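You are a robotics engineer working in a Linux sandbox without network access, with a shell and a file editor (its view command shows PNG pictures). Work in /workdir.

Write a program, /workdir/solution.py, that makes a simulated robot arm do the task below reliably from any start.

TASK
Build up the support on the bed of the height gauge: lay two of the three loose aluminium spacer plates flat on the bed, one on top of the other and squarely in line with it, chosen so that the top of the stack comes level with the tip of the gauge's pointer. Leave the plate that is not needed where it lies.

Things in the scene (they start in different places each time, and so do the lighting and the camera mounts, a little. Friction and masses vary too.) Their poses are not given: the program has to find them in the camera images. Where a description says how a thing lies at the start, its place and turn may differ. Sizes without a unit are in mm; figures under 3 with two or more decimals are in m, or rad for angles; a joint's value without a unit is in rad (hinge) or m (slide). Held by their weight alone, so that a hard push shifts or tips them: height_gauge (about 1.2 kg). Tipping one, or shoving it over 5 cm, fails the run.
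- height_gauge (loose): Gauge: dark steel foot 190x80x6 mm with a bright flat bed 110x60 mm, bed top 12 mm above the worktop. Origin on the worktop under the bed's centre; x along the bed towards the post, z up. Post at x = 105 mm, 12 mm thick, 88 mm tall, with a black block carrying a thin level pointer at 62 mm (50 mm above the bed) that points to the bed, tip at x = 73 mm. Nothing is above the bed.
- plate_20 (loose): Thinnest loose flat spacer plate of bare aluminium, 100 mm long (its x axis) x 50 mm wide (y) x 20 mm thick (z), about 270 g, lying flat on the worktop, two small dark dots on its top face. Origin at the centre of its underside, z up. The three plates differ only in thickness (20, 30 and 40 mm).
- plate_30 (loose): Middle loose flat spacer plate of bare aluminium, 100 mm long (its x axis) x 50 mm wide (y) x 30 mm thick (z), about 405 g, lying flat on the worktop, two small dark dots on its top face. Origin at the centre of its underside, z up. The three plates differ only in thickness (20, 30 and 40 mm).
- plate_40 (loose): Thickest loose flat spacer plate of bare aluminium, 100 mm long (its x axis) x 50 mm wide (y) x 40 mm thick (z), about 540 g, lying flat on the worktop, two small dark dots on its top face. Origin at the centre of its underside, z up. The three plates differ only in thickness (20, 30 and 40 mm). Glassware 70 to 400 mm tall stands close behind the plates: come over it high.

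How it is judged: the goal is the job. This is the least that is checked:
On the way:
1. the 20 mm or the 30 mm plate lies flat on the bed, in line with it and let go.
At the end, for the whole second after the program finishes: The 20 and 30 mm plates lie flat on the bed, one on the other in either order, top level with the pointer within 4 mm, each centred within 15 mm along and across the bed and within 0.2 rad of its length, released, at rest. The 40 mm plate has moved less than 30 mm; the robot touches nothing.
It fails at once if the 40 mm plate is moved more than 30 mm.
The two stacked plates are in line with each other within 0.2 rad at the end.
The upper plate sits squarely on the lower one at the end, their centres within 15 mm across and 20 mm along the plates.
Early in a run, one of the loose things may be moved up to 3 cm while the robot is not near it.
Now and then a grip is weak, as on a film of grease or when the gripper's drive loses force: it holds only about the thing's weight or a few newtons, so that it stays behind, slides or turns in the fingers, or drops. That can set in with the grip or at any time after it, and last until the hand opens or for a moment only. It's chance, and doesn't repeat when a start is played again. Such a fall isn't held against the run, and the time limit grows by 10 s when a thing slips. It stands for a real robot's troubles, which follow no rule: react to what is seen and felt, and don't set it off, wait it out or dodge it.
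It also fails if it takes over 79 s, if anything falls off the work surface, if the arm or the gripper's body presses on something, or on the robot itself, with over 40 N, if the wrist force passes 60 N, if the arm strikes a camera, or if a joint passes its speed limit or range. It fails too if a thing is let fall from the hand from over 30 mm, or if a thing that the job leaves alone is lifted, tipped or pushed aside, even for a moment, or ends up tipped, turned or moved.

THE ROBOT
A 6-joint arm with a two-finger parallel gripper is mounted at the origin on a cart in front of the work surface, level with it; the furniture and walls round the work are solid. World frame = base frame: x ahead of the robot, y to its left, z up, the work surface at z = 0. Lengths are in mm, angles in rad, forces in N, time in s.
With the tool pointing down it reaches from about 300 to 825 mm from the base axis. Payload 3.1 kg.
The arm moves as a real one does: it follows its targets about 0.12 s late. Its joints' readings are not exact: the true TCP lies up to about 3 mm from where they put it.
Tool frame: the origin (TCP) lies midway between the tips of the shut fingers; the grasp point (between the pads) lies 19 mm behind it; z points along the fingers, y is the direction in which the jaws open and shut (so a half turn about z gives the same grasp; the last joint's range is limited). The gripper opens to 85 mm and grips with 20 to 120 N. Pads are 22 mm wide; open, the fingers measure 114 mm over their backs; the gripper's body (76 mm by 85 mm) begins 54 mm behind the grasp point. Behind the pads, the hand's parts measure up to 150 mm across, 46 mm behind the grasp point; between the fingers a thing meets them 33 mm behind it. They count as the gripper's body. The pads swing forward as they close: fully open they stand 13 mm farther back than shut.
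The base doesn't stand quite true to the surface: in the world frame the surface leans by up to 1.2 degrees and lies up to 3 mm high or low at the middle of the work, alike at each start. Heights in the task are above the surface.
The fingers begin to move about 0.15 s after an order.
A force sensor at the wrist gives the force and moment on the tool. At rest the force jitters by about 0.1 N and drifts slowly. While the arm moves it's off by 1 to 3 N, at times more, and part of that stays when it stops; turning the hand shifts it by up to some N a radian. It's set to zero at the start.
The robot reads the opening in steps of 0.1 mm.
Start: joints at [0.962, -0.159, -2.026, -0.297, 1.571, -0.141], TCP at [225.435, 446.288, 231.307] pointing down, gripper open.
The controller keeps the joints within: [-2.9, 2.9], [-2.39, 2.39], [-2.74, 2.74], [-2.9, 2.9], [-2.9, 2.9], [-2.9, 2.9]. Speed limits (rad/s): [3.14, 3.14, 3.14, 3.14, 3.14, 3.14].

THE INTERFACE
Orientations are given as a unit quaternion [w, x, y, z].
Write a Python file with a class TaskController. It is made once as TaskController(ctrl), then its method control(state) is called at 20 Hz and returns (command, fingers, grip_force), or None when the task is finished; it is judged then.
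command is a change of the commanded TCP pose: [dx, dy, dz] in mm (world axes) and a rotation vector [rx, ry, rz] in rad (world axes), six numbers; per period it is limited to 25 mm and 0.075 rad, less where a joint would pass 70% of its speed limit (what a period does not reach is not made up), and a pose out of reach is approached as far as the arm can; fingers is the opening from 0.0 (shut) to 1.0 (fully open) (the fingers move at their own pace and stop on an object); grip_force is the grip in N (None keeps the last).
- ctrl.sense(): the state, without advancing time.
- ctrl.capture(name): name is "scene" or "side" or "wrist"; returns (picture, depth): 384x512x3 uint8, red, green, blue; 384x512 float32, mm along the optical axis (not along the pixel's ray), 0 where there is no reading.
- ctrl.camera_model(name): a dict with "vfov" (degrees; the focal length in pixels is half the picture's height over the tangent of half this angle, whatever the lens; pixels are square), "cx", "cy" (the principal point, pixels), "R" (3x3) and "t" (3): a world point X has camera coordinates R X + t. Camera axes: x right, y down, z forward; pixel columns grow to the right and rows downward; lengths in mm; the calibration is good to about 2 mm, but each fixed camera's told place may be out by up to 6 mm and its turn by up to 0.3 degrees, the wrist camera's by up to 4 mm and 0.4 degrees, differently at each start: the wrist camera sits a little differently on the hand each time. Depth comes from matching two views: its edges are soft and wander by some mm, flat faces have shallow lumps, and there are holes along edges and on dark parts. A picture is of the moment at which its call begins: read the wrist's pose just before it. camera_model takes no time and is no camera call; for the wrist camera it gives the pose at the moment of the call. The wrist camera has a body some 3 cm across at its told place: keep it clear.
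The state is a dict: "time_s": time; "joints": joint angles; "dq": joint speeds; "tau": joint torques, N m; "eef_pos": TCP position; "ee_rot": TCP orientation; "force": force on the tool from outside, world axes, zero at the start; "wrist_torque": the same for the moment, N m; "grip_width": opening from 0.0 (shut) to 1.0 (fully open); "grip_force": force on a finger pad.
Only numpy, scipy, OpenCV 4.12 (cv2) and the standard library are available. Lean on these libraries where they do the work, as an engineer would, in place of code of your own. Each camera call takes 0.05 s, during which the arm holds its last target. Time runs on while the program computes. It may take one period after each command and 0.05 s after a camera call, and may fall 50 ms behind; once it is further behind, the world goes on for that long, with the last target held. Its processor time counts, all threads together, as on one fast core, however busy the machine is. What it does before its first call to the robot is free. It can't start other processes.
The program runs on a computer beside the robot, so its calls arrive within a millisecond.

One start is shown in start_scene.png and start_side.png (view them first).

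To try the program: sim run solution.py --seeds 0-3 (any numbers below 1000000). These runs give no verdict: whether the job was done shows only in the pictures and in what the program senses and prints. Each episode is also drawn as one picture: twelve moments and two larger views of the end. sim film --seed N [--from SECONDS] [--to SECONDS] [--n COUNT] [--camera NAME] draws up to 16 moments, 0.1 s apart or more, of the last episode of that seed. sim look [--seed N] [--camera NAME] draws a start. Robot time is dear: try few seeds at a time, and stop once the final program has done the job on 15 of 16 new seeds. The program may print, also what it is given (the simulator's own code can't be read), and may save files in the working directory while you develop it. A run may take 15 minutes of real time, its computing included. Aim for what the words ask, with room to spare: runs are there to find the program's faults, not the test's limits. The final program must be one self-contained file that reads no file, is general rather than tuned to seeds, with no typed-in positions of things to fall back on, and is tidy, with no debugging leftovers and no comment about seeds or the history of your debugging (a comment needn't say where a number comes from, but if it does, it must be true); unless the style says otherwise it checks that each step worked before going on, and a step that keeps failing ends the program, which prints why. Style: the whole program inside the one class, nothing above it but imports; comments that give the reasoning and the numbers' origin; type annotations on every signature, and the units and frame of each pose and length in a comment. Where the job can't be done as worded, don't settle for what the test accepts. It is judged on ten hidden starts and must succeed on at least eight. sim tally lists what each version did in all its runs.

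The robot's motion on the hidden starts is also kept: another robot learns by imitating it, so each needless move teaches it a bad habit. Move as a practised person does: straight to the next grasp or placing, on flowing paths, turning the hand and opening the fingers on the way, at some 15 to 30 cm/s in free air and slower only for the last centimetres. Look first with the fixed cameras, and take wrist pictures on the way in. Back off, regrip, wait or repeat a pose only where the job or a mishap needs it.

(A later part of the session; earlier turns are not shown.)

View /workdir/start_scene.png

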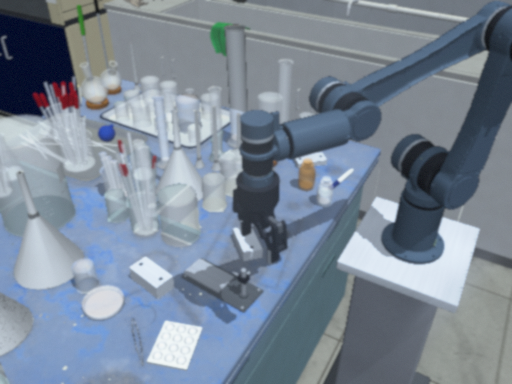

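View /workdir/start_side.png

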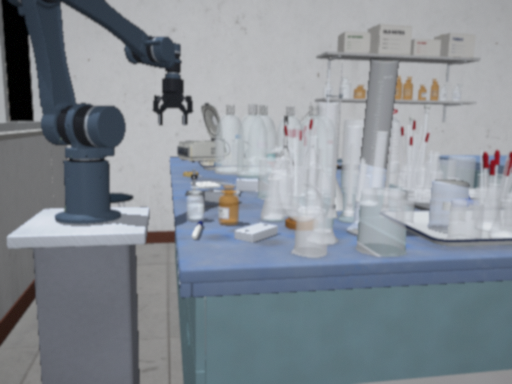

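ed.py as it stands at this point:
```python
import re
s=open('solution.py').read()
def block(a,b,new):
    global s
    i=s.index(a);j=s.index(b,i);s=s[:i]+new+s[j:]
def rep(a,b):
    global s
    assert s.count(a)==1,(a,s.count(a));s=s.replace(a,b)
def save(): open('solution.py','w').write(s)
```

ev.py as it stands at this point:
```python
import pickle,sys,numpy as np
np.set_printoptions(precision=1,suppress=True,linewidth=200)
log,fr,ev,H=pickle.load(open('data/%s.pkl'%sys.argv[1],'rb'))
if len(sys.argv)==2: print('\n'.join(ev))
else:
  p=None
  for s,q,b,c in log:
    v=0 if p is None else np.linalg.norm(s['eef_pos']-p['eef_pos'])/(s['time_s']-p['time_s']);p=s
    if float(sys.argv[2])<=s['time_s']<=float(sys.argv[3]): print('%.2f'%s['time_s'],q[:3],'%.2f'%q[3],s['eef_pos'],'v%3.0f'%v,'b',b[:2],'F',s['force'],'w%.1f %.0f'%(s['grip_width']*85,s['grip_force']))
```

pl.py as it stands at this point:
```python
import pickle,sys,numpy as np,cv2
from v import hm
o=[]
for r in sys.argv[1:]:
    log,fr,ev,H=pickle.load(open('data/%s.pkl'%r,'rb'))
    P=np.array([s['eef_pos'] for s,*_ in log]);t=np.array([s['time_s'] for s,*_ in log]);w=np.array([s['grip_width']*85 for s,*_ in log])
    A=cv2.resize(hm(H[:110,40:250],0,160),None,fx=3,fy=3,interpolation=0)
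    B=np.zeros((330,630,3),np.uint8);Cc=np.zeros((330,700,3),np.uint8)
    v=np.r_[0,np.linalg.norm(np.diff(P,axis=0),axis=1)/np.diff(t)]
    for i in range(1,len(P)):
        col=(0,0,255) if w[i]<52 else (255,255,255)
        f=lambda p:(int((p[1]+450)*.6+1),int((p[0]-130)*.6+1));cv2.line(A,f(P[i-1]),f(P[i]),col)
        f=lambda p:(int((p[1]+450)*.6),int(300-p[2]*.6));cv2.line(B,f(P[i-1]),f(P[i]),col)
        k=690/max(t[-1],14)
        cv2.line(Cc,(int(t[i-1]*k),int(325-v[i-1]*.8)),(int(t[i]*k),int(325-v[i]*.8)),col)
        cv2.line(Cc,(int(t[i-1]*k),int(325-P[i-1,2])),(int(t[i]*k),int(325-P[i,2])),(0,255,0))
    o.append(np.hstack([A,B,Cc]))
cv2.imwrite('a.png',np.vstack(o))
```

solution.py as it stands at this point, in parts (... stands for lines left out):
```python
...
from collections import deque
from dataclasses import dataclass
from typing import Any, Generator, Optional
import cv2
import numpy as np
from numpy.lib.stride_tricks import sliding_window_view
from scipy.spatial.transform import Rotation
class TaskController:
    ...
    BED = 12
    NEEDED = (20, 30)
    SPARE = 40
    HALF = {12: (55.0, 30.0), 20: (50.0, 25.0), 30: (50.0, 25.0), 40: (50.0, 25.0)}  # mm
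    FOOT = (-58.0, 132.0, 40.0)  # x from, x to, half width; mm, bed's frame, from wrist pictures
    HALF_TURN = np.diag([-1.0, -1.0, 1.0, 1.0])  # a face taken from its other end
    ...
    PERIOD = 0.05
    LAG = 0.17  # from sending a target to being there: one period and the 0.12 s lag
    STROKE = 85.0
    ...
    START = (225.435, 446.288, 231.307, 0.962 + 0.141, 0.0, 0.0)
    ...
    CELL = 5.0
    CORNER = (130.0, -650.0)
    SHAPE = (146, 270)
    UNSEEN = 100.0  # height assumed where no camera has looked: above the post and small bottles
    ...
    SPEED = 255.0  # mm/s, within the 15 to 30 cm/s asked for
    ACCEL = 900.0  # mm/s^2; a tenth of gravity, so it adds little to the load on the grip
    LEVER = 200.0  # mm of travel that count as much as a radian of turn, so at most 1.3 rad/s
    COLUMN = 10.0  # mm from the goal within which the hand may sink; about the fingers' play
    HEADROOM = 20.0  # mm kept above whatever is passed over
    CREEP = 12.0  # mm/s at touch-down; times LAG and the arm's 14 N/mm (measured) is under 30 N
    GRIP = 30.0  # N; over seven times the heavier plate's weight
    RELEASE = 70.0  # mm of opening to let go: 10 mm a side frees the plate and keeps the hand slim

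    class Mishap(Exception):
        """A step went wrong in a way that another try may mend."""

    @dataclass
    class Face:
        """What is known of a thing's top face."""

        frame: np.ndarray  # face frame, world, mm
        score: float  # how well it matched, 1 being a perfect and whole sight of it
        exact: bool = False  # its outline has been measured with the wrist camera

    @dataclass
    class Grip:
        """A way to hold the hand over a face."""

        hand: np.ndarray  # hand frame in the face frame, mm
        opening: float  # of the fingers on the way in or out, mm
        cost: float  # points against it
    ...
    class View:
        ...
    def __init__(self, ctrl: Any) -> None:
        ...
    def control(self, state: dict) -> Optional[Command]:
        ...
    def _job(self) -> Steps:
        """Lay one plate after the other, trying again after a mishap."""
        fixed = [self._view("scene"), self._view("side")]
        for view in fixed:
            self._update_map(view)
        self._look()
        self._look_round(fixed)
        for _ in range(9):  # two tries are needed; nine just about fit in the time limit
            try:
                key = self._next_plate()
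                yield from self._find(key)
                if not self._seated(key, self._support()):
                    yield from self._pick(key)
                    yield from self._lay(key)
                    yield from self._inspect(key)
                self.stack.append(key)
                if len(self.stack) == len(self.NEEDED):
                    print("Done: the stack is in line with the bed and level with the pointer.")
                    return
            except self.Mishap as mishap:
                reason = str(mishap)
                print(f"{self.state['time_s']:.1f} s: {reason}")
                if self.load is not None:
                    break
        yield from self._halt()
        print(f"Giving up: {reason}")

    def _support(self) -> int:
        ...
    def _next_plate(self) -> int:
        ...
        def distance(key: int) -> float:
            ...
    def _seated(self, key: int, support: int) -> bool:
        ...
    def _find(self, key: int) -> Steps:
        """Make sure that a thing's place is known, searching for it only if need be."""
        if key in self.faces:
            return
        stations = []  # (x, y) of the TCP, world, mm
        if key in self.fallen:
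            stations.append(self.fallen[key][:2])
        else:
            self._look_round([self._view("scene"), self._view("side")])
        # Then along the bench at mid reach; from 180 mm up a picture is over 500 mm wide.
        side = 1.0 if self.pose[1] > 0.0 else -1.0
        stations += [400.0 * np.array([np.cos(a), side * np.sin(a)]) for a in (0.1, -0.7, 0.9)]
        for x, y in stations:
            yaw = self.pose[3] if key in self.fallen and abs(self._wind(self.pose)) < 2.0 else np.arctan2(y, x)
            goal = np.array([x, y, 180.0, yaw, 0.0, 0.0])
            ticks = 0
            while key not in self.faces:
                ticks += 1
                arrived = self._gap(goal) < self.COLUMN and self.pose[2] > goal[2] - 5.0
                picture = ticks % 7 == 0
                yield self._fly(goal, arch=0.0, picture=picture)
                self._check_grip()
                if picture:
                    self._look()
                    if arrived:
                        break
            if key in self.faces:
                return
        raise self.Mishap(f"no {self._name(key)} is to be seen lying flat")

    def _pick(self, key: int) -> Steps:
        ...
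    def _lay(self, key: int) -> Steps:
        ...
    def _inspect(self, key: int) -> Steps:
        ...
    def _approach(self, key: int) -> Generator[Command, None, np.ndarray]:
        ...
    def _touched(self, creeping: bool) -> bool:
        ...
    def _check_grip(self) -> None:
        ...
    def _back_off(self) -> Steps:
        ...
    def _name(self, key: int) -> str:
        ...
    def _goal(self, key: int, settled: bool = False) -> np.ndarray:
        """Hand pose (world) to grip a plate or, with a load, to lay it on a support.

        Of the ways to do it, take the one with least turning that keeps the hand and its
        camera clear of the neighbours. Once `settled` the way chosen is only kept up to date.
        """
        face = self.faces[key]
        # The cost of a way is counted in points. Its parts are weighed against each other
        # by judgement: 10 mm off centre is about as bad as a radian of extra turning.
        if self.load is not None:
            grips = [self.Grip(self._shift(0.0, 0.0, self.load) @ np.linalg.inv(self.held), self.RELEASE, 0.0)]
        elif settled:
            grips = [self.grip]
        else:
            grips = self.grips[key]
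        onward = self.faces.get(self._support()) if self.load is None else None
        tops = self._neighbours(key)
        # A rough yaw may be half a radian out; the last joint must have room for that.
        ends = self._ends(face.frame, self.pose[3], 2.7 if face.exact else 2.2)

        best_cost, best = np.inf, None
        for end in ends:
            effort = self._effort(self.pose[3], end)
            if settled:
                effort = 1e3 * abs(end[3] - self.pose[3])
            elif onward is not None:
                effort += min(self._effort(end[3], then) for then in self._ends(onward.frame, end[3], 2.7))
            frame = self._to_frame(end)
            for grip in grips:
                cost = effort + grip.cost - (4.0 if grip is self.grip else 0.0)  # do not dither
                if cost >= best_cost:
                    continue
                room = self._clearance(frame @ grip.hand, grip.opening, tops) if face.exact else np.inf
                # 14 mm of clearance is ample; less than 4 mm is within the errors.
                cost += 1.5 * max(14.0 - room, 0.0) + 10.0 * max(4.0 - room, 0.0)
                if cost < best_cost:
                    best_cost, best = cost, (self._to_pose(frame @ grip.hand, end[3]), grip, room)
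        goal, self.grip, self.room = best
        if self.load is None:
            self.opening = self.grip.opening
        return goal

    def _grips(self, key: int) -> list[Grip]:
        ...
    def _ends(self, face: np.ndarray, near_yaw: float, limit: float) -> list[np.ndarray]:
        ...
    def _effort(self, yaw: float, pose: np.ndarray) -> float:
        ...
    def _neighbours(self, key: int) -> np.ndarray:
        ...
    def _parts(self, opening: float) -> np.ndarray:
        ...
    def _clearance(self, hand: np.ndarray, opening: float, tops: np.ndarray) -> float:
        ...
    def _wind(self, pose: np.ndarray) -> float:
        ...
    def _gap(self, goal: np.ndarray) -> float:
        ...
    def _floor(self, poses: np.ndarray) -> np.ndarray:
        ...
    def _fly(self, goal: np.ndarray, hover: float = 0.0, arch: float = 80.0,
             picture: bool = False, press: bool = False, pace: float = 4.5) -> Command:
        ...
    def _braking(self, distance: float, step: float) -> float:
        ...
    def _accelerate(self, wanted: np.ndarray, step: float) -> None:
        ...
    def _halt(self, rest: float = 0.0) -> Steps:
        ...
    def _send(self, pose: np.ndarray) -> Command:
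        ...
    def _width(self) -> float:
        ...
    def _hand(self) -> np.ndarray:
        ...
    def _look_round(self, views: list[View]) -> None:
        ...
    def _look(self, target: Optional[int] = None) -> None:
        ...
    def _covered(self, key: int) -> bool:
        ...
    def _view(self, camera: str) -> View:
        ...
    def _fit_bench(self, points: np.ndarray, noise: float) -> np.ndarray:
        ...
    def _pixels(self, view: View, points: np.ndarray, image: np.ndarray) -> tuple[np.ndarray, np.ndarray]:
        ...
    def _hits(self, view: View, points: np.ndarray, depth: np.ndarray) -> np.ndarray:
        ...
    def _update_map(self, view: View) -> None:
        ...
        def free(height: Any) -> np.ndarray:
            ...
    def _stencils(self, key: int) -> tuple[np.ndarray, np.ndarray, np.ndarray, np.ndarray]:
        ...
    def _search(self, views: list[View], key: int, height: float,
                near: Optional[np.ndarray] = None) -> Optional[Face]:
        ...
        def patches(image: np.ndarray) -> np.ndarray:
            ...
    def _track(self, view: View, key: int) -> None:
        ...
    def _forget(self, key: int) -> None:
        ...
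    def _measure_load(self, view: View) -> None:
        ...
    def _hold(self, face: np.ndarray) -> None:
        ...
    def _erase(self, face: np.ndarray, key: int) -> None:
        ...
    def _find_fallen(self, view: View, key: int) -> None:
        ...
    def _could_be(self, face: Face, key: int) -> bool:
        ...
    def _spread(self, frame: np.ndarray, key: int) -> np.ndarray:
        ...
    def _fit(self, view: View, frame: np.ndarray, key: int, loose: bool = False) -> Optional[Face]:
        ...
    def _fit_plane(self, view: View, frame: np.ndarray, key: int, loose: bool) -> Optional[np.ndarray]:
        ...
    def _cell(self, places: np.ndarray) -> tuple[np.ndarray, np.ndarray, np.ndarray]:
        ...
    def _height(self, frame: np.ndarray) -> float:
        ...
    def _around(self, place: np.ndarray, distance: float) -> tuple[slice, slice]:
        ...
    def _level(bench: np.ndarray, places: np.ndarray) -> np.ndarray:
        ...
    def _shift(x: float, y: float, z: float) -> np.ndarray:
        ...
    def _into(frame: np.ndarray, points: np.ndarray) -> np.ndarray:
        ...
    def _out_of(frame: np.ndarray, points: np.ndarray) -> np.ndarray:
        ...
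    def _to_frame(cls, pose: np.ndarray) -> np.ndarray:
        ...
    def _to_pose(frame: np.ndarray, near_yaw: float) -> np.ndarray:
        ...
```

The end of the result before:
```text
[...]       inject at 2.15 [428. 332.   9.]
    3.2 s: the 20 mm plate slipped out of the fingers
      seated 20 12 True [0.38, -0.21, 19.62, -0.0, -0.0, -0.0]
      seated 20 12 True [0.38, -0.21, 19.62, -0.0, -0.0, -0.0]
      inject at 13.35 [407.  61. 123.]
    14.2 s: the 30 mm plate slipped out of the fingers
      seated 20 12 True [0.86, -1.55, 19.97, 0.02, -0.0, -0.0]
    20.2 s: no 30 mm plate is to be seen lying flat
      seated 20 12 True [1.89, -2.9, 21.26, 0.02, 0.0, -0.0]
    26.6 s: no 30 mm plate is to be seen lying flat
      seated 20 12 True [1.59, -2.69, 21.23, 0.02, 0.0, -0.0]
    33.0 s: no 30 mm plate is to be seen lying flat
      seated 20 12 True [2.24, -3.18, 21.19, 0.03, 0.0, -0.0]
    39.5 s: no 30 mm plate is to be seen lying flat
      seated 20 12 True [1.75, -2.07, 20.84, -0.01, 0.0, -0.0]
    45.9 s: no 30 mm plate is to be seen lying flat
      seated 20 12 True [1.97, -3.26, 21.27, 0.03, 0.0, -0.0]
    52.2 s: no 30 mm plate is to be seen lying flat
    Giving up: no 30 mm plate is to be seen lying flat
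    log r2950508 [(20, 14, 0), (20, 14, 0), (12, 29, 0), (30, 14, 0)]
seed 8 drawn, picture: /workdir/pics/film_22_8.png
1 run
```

```bash
cd /workdir; rm data/r2950508.pkl; sim film --seed 8 --from 13.2 --to 16 --n 12 --camera wrist; wc -l solution.py
```

View /workdir/pics/film_22_8.png

```text
picture: /workdir/pics/part_1_8.png
1020 solution.py
```

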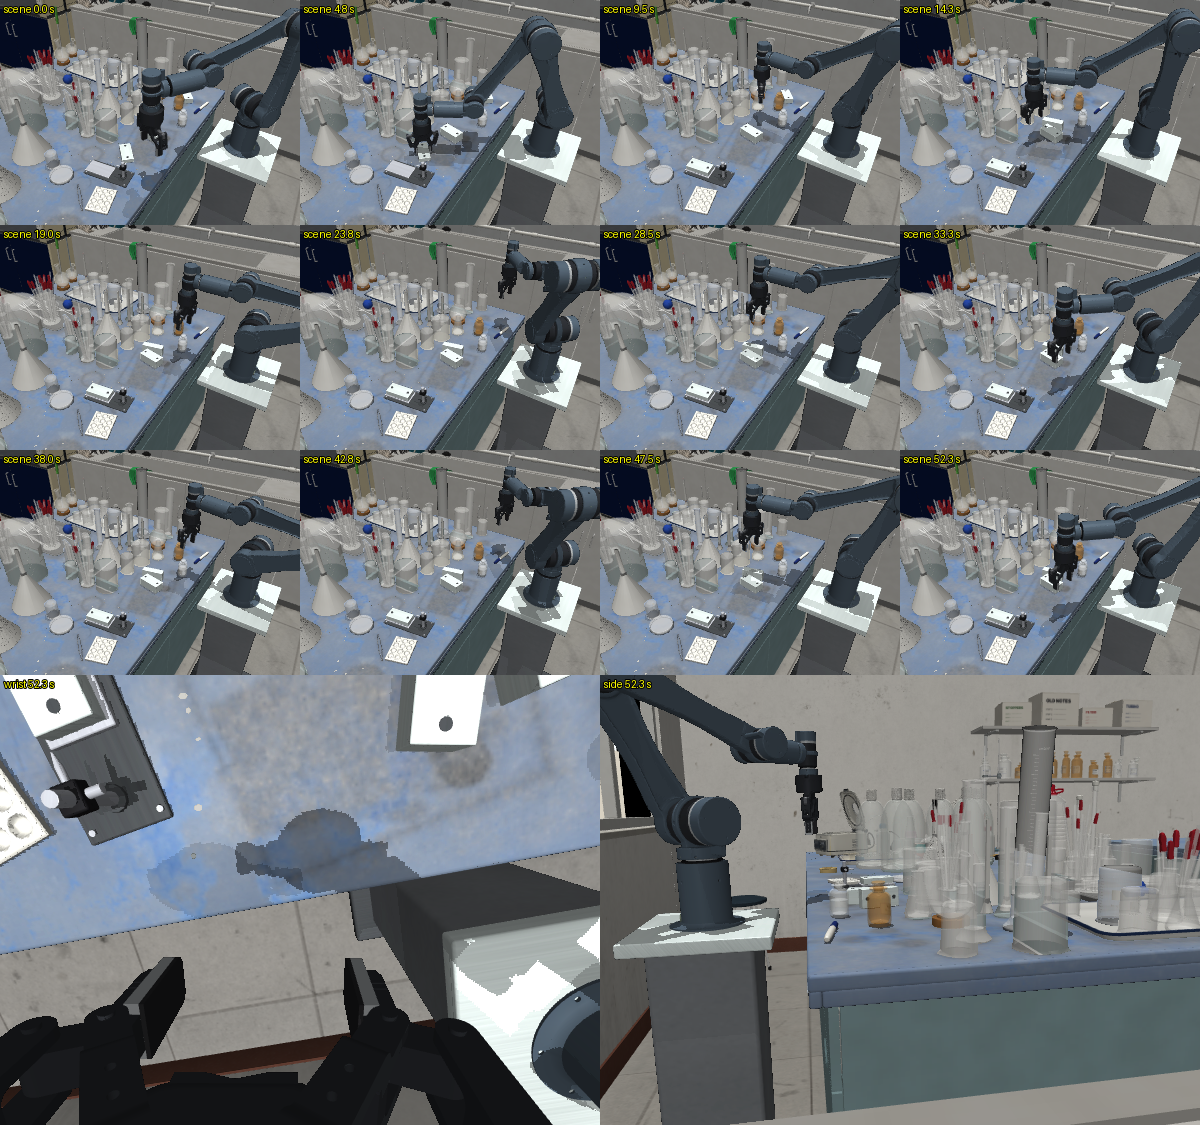

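```bash
cd /workdir; grep -n "    def \|    class " solution.py | awk '{print $1,$3}' | tr '\n' ' '; sim film --seed 8 --from 13.6 --to 16.2 --n 9 --camera wrist
```

View /workdir/pics/part_1_8.png

```text
62: Mishap(Exception): 66: Face: 74: Grip: 82: View: 96: __init__(self, 125: control(self, 133: _job(self) 160: _support(self) 164: _next_plate(self) 170: distance(key: 179: _seated(self, 192: _find(self, 222: _pick(self, 244: _lay(self, 268: _inspect(self, 283: _approach(self, 345: _touched(self, 355: _check_grip(self) 363: _back_off(self) 371: _name(self, 376: _goal(self, 418: _grips(self, 431: _ends(self, 442: _effort(self, 446: _neighbours(self, 457: _parts(self, 469: _clearance(self, 476: _wind(self, 482: _gap(self, 487: _floor(self, 503: _fly(self, 544: _braking(self, 549: _accelerate(self, 558: _halt(self, 565: _send(self, 578: _width(self) 582: _hand(self) 590: _look_round(self, 603: _look(self, 616: _covered(self, 623: _view(self, 667: _fit_bench(self, 680: _pixels(self, 687: _hits(self, 692: _update_map(self, 700: free(height: 718: _stencils(self, 734: _search(self, 781: patches(image: 797: _track(self, 825: _forget(self, 832: _measure_load(self, 839: _hold(self, 848: _erase(self, 855: _find_fallen(self, 883: _could_be(self, 889: _spread(self, 895: _fit(self, 945: _fit_plane(self, 967: _cell(self, 973: _height(self, 977: _around(self, 984: _level(bench: 989: _shift(x: 996: _into(frame: 1001: _out_of(frame: 1006: _to_frame(cls, 1013: _to_pose(frame: picture: /workdir/pics/part_2_8.png
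```

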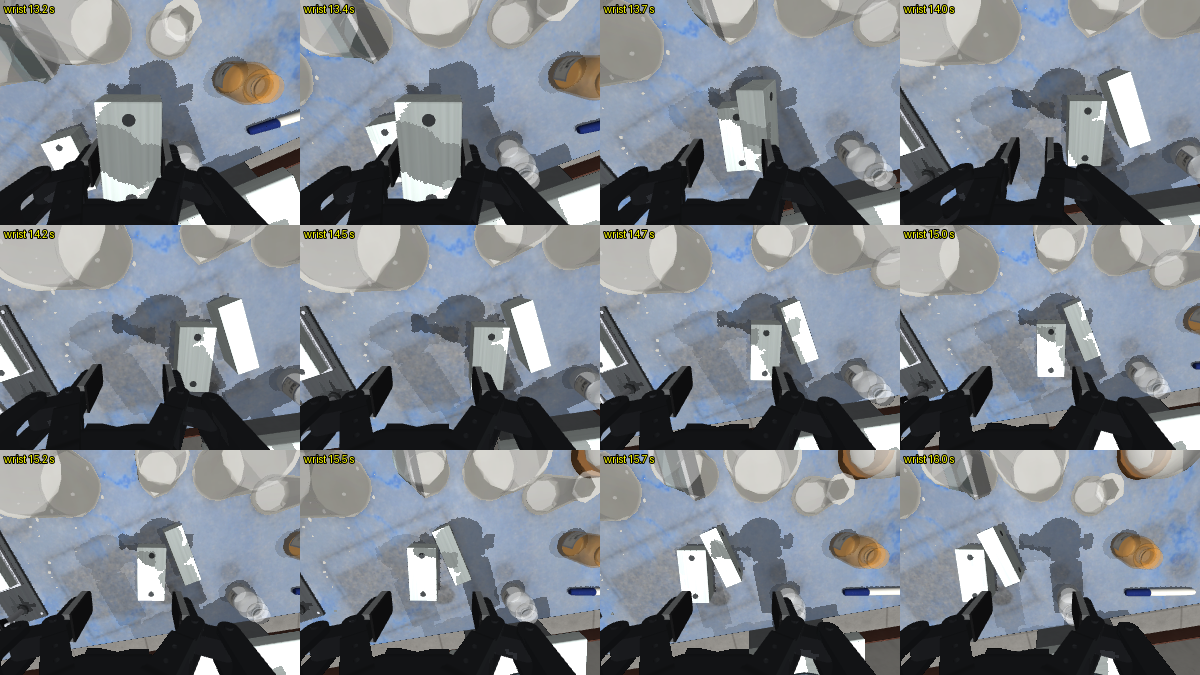

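```bash
cd /workdir; cat > e9.py <<'E'
import ed
from ed import block,rep
rep('''    @dataclass
    class Face:''','''    class Missing(Mishap):
        """A thing was searched for all along the bench; another try would add nothing."""

    @dataclass
    class Face:''')
rep("                if self.load is not None:\n                    break","                if self.load is not None or isinstance(mishap, self.Missing):\n                    break")
rep('raise self.Mishap(f"no {self._name(key)} is to be seen lying flat")','raise self.Missing(f"the {self._name(key)} is nowhere to be seen with a broad face up")')
ed.save()
E
python3 e9.py; python3 ev.py r8285842 8 10.2 | awk 'NR%2'; sed -i 's/self.rec.fr,self.ev/self.rec.fr[:36],self.ev/' wrap.txt
(cat solution.py wrap.txt; echo "PLAN={0:(0.6,3),1:(2.9,3)}"; cat inj.txt) > devA.py; sim run devA.py --seeds 3;(cat solution.py wrap.txt; echo "PLAN={0:(0.9,3),1:(1.1,3)}"; cat inj.txt) > devB.py; sim run devB.py --seeds 11
```

```text
8.01 [ 363.6 -320.9    4.6] 1.20 [ 363.9 -324.8    8.6] v 40 b [0. 0.] F [ 0.  -0.  -0.5] w59.2 0
8.11 [ 363.6 -320.9    4.6] 1.20 [ 363.7 -324.6    7.6] v  6 b [0. 0.] F [-0.8  1.5 10.9] w49.1 35
8.21 [ 363.6 -320.9   11.3] 1.20 [ 363.7 -324.7    7.6] v  0 b [0. 0.] F [-1.7  0.5  8.4] w49.1 34
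8.31 [ 363.6 -320.9   27.1] 1.20 [ 362.9 -323.7    7.7] v 25 b [0. 0.] F [ 0.5 -1.3 -3. ] w49.1 33
8.41 [ 363.6 -320.9   51.1] 1.20 [ 361.  -320.9   14.5] v107 b [0. 0.] F [ 0.2  0.3 -6.2] w49.1 33
8.51 [ 363.6 -320.9   76.6] 1.20 [ 359.1 -318.7   31.1] v180 b [0. 0.] F [-0.9  1.5 -6. ] w49.1 33
8.61 [ 364.2 -314.2   96.3] 1.19 [ 359.1 -318.7   54.8] v255 b [0. 0.] F [-0.6 -0.4 -5. ] w49.1 33
8.71 [ 365.6 -298.5  112.4] 1.16 [ 359.6 -317.5   78.6] v226 b [0. 0.] F [-0.2 -1.7 -1.8] w49.1 33
8.81 [ 367.7 -274.6  124. ] 1.12 [ 360.5 -307.4   97.1] v214 b [0. 0.] F [-0.7 -0.7 -5.6] w49.1 33
8.91 [ 370.  -249.2  129. ] 1.08 [ 365.  -291.5  115.8] v257 b [0. 0.] F [-0.1 -1.6 -2.1] w49.1 33
9.01 [ 372.2 -223.8  129. ] 1.03 [ 367.5 -267.   124.7] v261 b [0. 0.] F [ 0.4  0.9 -2.5] w49.1 33
9.11 [ 374.5 -198.4  129. ] 0.99 [ 369.9 -241.7  127.5] v257 b [0. 0.] F [-0.8  0.4 -4.4] w49.1 33
9.21 [ 376.7 -173.   129. ] 0.95 [ 372.1 -216.1  127.7] v256 b [0. 0.] F [ 0.2 -1.4 -3.7] w49.1 33
9.31 [ 379.  -147.6  129. ] 0.90 [ 374.5 -190.7  127.8] v255 b [0. 0.] F [ 1.5 -0.  -3.7] w49.1 33
9.41 [ 381.2 -122.2  129. ] 0.86 [ 376.9 -165.3  127.9] v255 b [0. 0.] F [ 1.   0.3 -4.8] w49.1 33
9.51 [383.4 -96.8 129. ] 0.82 [ 379.3 -139.9  128. ] v255 b [0. 0.] F [-0.8 -0.  -5.4] w49.1 33
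9.61 [385.7 -71.4 129. ] 0.77 [ 381.8 -114.6  128.1] v255 b [0. 0.] F [ 0.  -0.3 -4. ] w49.1 33
9.71 [387.9 -46.  129. ] 0.73 [384.5 -89.3 128.5] v253 b [0. 0.] F [-0.5  1.4 -6.4] w48.6 43
9.81 [390.2 -20.6 129. ] 0.69 [386.6 -63.7 128.1] v256 b [0. 0.] F [ 0.8 -0.6 -3.5] w48.6 43
9.91 [392.4   4.8 129. ] 0.64 [389.1 -38.4 128.2] v255 b [0. 0.] F [-0.3  0.8 -3.9] w48.6 43
10.01 [394.7  30.2 129. ] 0.60 [390.8 -12.9 128.2] v257 b [0. 0.] F [-0.1 -0.2 -4.4] w48.6 43
10.11 [396.9  55.6 129. ] 0.56 [390.1  13.1 125.4] v264 b [0. 0.] F [-0.1  0.4 -3.7] w48.6 43
seed 3: ran (15.85 s)
  peaks (forces smoothed over 0.04 s; joint_speed as a share of its limit): {'wrist_N': 6.24, 'joint_speed': 0.34}
  printed:
      inject at 2.7 [458. 422.  85.]
    3.5 s: the 20 mm plate slipped out of the fingers
      seated 20 12 True [-1.69, 0.1, 20.31, -0.01, -0.0, 0.0]
      seated 20 12 True [-1.69, 0.1, 20.31, -0.01, -0.0, 0.0]
      inject at 13.3 [409. 203.  48.]
      seated 30 20 True [-1.0, 1.37, 29.71, -0.01, 0.0, 0.0]
    Done: the stack is in line with the bed and level with the pointer.
    log r4762910 [(20, 14, 0), (20, 14, 0), (12, 15, 0), (30, 15, 0), (20, 34, 0)]
seed 3 drawn, picture: /workdir/pics/film_23_3.png
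1 run
seed 11: ran (24.26 s, 0.06 s of it while the program computed)
  peaks (forces smoothed over 0.04 s; joint_speed as a share of its limit): {'wrist_N': 10.24, 'joint_speed': 0.47}
  printed:
      inject at 2.85 [426. 381. 124.]
    3.7 s: the 30 mm plate slipped out of the fingers
      seated 30 12 True [-1.24, -1.49, 30.03, -0.01, -0.0, -0.0]
      seated 30 12 True [-1.24, -1.49, 30.03, -0.01, -0.0, -0.0]
      inject at 15.2 [463. 265. 163.]
    16.1 s: the 20 mm plate slipped out of the fingers
      seated 30 12 True [-1.56, -0.75, 30.12, -0.01, -0.0, -0.0]
    22.9 s: the 20 mm plate is nowhere to be seen with a broad face up
    Giving up: the 20 mm plate is nowhere to be seen with a broad face up
    log r2632053 [(30, 14, 0), (30, 10, 16), (12, 8, 0), (20, 14, 0)]
seed 11 drawn, picture: /workdir/pics/film_24_11.png
1 run
```

```bash
cd /workdir; python3 ev.py r2632053 | cut -c1-190 | tail -42; python3 ev.py r4762910 2.6 4 | cut -c1-140;  sim film --seed 11 --from 15.2 --to 18 --n 12 --camera wrist; python3 pl.py r4762910 r2632053
```

View /workdir/pics/part_3_11.png

View /workdir/a.png

```text
3.70 look(None) 81ms @[550. 437.  96.] 12E h12.0 [553.33, 435.31, 2.93] | 20E h20.9 [394.76, 166.78, 0.24] | 30E h35.3 [506.54, 372.31, -0.66] | 40c h40.5 [355.0, -225.0, 2.62]
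     goal [501.39, 382.44, 17.21, 2.48, 0.2, -0.14] room 10.1 open 80 pen 16.0
5.15 look(30) 47ms @[527. 407.  96.] 12E h12.0 [557.31, 433.39, 2.91] | 20E h22.1 [394.76, 166.78, 0.24] | 30E h35.3 [510.05, 370.75, -0.66] | 40c h42.2 [355.0, -225.0, 2.62]
     goal [505.0, 380.81, 16.77, 2.48, 0.2, -0.14] room 10.5 open 80 pen 16.0
5.70 look(30) 44ms @[516. 392.  96.] 12E h12.0 [558.64, 435.16, 2.91] | 20E h22.5 [394.76, 166.78, 0.24] | 30E h35.2 [511.77, 371.97, -0.66] | 40c h43.7 [355.0, -225.0, 2.62]
     goal [506.78, 382.11, 17.1, 2.49, 0.2, -0.15] room 9.8 open 80 pen 16.0
6.30 look(30) 42ms @[512. 383.  87.] 12E h12.0 [559.33, 436.67, 2.91] | 20E h22.3 [394.76, 166.78, 0.24] | 30E h35.2 [511.98, 373.66, -0.66] | 40c h44.1 [355.0, -225.0, 2.62]
     goal [506.88, 383.81, 17.61, 2.49, 0.21, -0.14] room 10.2 open 80 pen 16.0
     goal [568.04, 434.52, 25.06, -0.23, 0.01, 0.01] room 4.9 open 70 pen 0.0
9.80 look(12) 32ms @[557. 424. 107.] 12E h12.1 [553.44, 433.86, 2.91] | 20E h21.2 [394.76, 166.78, 0.24] | 40c h40.4 [355.0, -225.0, 2.62] held [-9.25, -1.36, 18.5, 0.0, 0.0, -0.01]
     goal [562.74, 433.04, 24.24, -0.23, 0.01, 0.01] room 2.4 open 70 pen 0.0
10.25 look(12) 48ms @[562. 431.  77.] 12E h12.0 [552.83, 435.32, 2.91] | 20E h21.0 [394.76, 166.78, 0.24] | 40c h40.4 [355.0, -225.0, 2.62] held [-9.37, -2.17, 18.5, 0.02, 0.0, -0.01]
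     goal [562.43, 435.15, 24.25, -0.24, 0.01, 0.01] room 7.7 open 70 pen 0.0
11.45 look(30) 38ms @[561. 435.  23.] 12E h12.0 [552.83, 435.32, 2.91] | 20E h21.0 [394.76, 166.78, 0.24] | 30E h42.0 [554.62, 436.36, -0.23] | 40c h40.5 [355.0, -225.0, 2.62]
     goal [394.67, 166.83, 12.11, 0.24, 0.0, 0.01] room 15.8 open 80 pen 9.0
12.50 look(20) 52ms @[496. 335. 156.] 12E h11.9 [552.83, 435.32, 2.91] | 20E h19.9 [400.9, 143.98, 0.24] | 30E h42.0 [554.51, 435.1, -0.23] | 40c h39.9 [355.0, -225.0, 2.62]
     goal [400.74, 144.05, 5.1, 0.24, 0.0, 0.01] room 14.3 open 80 pen 0.0
13.00 look(20) 36ms @[438. 223. 118.] 12E h12.2 [552.83, 435.32, 2.91] | 20E h20.0 [399.75, 143.51, 0.25] | 30E h42.3 [554.51, 435.1, -0.23] | 40c h39.7 [355.0, -225.0, 2.62]
     goal [399.61, 143.56, 5.07, 0.25, 0.0, 0.01] room 14.4 open 80 pen 0.0
13.40 look(20) 42ms @[405. 150.  61.] 12E h12.7 [552.83, 435.32, 2.91] | 20E h20.0 [399.49, 143.34, 0.25] | 30E h42.7 [554.51, 435.1, -0.23] | 40c h39.7 [355.0, -225.0, 2.62]
     goal [399.35, 143.38, 4.81, 0.25, 0.0, 0.01] room 14.4 open 80 pen 0.0
     goal [556.36, 434.66, 49.39, -0.23, 0.0, 0.0] room 37.7 open 70 pen 0.0
15.55 look(30) 32ms @[505. 344. 161.] 12E h11.9 [552.83, 435.32, 2.91] | 30E h42.0 [554.47, 434.62, -0.23] | 40c h40.0 [355.0, -225.0, 2.62] held [-1.75, 0.0, 13.56, -0.0, 0.0, 0.01]
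     goal [556.32, 434.17, 49.4, -0.23, 0.0, 0.0] room 9.6 open 70 pen 0.0
16.05 look(None) 71ms @[543. 415. 153.] 12E h11.9 [552.83, 435.32, 2.91] | 30E h42.0 [554.76, 435.56, -0.24] | 40c h40.2 [355.0, -225.0, 2.62]
16.45 look(None) 35ms @[530. 393. 177.] 12E h11.9 [552.83, 435.32, 2.91] | 30E h42.0 [554.6, 435.61, -0.25] | 40c h40.2 [355.0, -225.0, 2.62]
16.85 look(None) 31ms @[516. 369. 179.] 12E h11.9 [552.83, 435.32, 2.91] | 30E h42.0 [554.27, 435.11, -0.24] | 40c h40.1 [355.0, -225.0, 2.62]
17.25 look(None) 65ms @[503. 331. 180.] 12E h11.9 [552.83, 435.32, 2.91] | 30E h41.9 [553.89, 435.58, -0.25] | 40c h40.0 [355.0, -225.0, 2.62]
17.65 look(None) 36ms @[469. 235. 181.] 12E h12.3 [552.83, 435.32, 2.91] | 30E h42.0 [552.73, 435.33, -0.24] | 40c h39.7 [355.0, -225.0, 2.62]
18.05 look(None) 42ms @[437. 137. 183.] 12E h12.9 [552.83, 435.32, 2.91] | 30E h42.6 [552.73, 435.33, -0.24] | 40c h39.6 [355.0, -225.0, 2.62]
18.45 look(None) 48ms @[405.  52. 183.] 12E h13.7 [552.83, 435.32, 2.91] | 30E h43.4 [552.73, 435.33, -0.24] | 40E h40.4 [363.84, -220.38, -0.05]
18.85 look(None) 44ms @[383. -11. 182.] 12E h14.5 [552.83, 435.32, 2.91] | 30E h44.2 [552.73, 435.33, -0.24] | 40E h40.0 [362.6, -221.36, -0.04]
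19.25 look(None) 45ms @[ 353. -110.  182.] 12E h15.9 [552.83, 435.32, 2.91] | 30E h45.6 [552.73, 435.33, -0.24] | 40E h40.0 [361.89, -221.57, -0.04]
19.65 look(None) 32ms @[ 319. -204.  178.] 12E h17.3 [552.83, 435.32, 2.91] | 30E h47.0 [552.73, 435.33, -0.24] | 40E h40.1 [359.41, -221.9, -0.04]
20.05 look(None) 31ms @[ 304. -257.  179.] 12E h18.1 [552.83, 435.32, 2.91] | 30E h47.8 [552.73, 435.33, -0.24] | 40E h40.0 [358.38, -222.36, -0.05]
20.45 look(None) 55ms @[ 302. -223.  184.] 12E h17.6 [552.83, 435.32, 2.91] | 30E h47.3 [552.73, 435.33, -0.24] | 40E h40.1 [359.35, -222.18, -0.04]
20.85 look(None) 53ms @[ 295. -118.  185.] 12E h16.1 [552.83, 435.32, 2.91] | 30E h45.8 [552.73, 435.33, -0.24] | 40E h40.0 [360.0, -221.05, -0.04]
21.25 look(None) 40ms @[285. -17. 187.] 12E h14.3 [552.83, 435.32, 2.91] | 30E h44.1 [552.73, 435.33, -0.24] | 40E h40.0 [361.82, -220.39, -0.05]
21.65 look(None) 29ms @[272.  86. 183.] 12E h12.5 [552.83, 435.32, 2.91] | 30E h42.2 [552.73, 435.33, -0.24] | 40E h39.3 [361.82, -220.39, -0.05]
22.05 look(None) 38ms @[260. 187. 180.] 12E h11.0 [552.83, 435.32, 2.91] | 30E h40.7 [552.73, 435.33, -0.24] | 40E h39.3 [361.82, -220.39, -0.05]
22.45 look(None) 45ms @[249. 285. 179.] 12E h10.3 [552.83, 435.32, 2.91] | 30E h40.0 [552.73, 435.33, -0.24] | 40E h39.6 [361.82, -220.39, -0.05]
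22.85 look(None) 29ms @[247. 314. 180.] 12E h10.3 [552.83, 435.32, 2.91] | 30E h40.0 [552.73, 435.33, -0.24] | 40E h39.7 [361.82, -220.39, -0.05]
2.60 [456.6 409.1  94.4] 0.95 [460.3 435.7  67.7] v247 b [0. 0.] F [ 0.5  2.2 -2.7] w48.9 33
2.65 [453.9 396.6  98. ] 0.90 [460.  430.4  77.8] v228 b [0. 0.] F [ 2.   2.1 -2.5] w48.9 34
2.70 [451.2 384.2 100. ] 0.84 [458.3 421.9  84.7] v221 b [0. 0.] F [ 1.1  1.4 -3.3] w48.9 34
2.75 [448.5 371.7 100.1] 0.79 [456.  411.5  90.1] v239 b [0. 0.] F [ 0.8  0.5 -2. ] w48.9 34
2.80 [445.7 359.3 100.1] 0.73 [453.8 399.9  94.2] v250 b [0. 0.] F [ 0.6 -0.1 -2.2] w48.9 33
2.85 [443.  346.8 100.1] 0.68 [450.9 387.5  96.4] v259 b [0. 0.] F [ 1.4 -0.1 -1.4] w48.9 33
2.90 [440.3 334.3 100.1] 0.62 [447.6 374.7  96.7] v265 b [0. 0.] F [-1.2  0.1 -1.9] w52.5 0
2.95 [437.6 321.9 100.1] 0.57 [444.9 362.3  97.3] v254 b [0. 0.] F [-0.5 -0.7 -0.6] w52.6 0
3.00 [434.9 309.4 100.1] 0.51 [442.3 349.9  97.7] v254 b [0. 0.] F [-0.3 -0.  -0.6] w52.6 0
3.05 [432.1 297.  100.1] 0.46 [439.6 337.4  97.8] v255 b [0. 0.] F [-0.4 -1.2 -0.4] w46.9 0
3.10 [429.9 286.7 100.1] 0.41 [436.8 325.   97.9] v255 b [0. 0.] F [-2.2 -0.1 -0.9] w39.6 0
3.15 [428.1 278.7 100.1] 0.37 [434.2 312.6  98. ] v254 b [0. 0.] F [-1.   0.3 -0.4] w32.0 0
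3.20 [426.9 272.8 100.1] 0.35 [431.7 300.8  98.1] v240 b [0. 0.] F [-0.5 -1.  -0.5] w24.6 0
3.25 [426.1 269.1 100.1] 0.33 [429.7 290.1  98.2] v217 b [0. 0.] F [ 0.3 -1.3 -0.8] w17.1 0
3.30 [425.7 267.7 100.1] 0.33 [428.5 280.6  98.3] v192 b [0. 0.] F [ 0.4 -1.3 -0.3] w23.0 0
3.35 [425.7 267.7 100.1] 0.33 [427.5 273.8  98.3] v138 b [0. 0.] F [-0.6 -0.9 -0.6] w30.3 0
3.40 [425.7 267.7 100.1] 0.33 [427.3 268.8  98.4] v101 b [0. 0.] F [-0.6 -1.1 -0.5] w37.8 0
3.45 [425.7 267.7 100.1] 0.33 [427.8 265.4  98.7] v 67 b [0. 0.] F [-0.6 -0.5 -0.2] w45.2 0
3.50 [425.8 269.5  97.9] 0.34 [427.8 264.5  99. ] v 20 b [0. 0.] F [ 0.5 -1.1 -0. ] w52.5 0
3.60 [425.9 273.2  93.4] 0.36 [426.1 266.9  99.4] v 30 b [0. 0.] F [-0.4 -0.2  0.1] w67.0 0
3.65 [426.1 278.7  90.3] 0.39 [425.7 268.5  99.8] v 35 b [0. 0.] F [-0.2 -0.9 -0.4] w69.9 0
3.70 [426.4 286.   88.9] 0.44 [426.4 271.2  99.7] v 55 b [0. 0.] F [1.3 0.3 2.4] w70.0 0
3.75 [426.7 295.2  87.6] 0.49 [425.  273.5  95. ] v109 b [0. 0.] F [ 0.1 -0.3  0.4] w75.6 0
3.80 [427.  305.6  84.3] 0.56 [423.3 276.9  89.8] v129 b [0. 0.] F [-0.1 -0.  -1.7] w79.8 0
3.85 [427.5 319.4  78.3] 0.64 [423.9 282.6  87.5] v124 b [0. 0.] F [-0.6 -1.4 -0.6] w79.9 0
3.90 [428.1 330.5  70.3] 0.71 [425.7 290.3  86.1] v161 b [0. 0.] F [ 0.4 -0.6  0.8] w79.9 0
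4.00 [428.4 336.1  64.2] 0.74 [426.3 307.1  79.8] v180 b [0. 0.] F [-0.5 -1.8 -0. ] w79.9 0
picture: /workdir/pics/part_3_11.png
```

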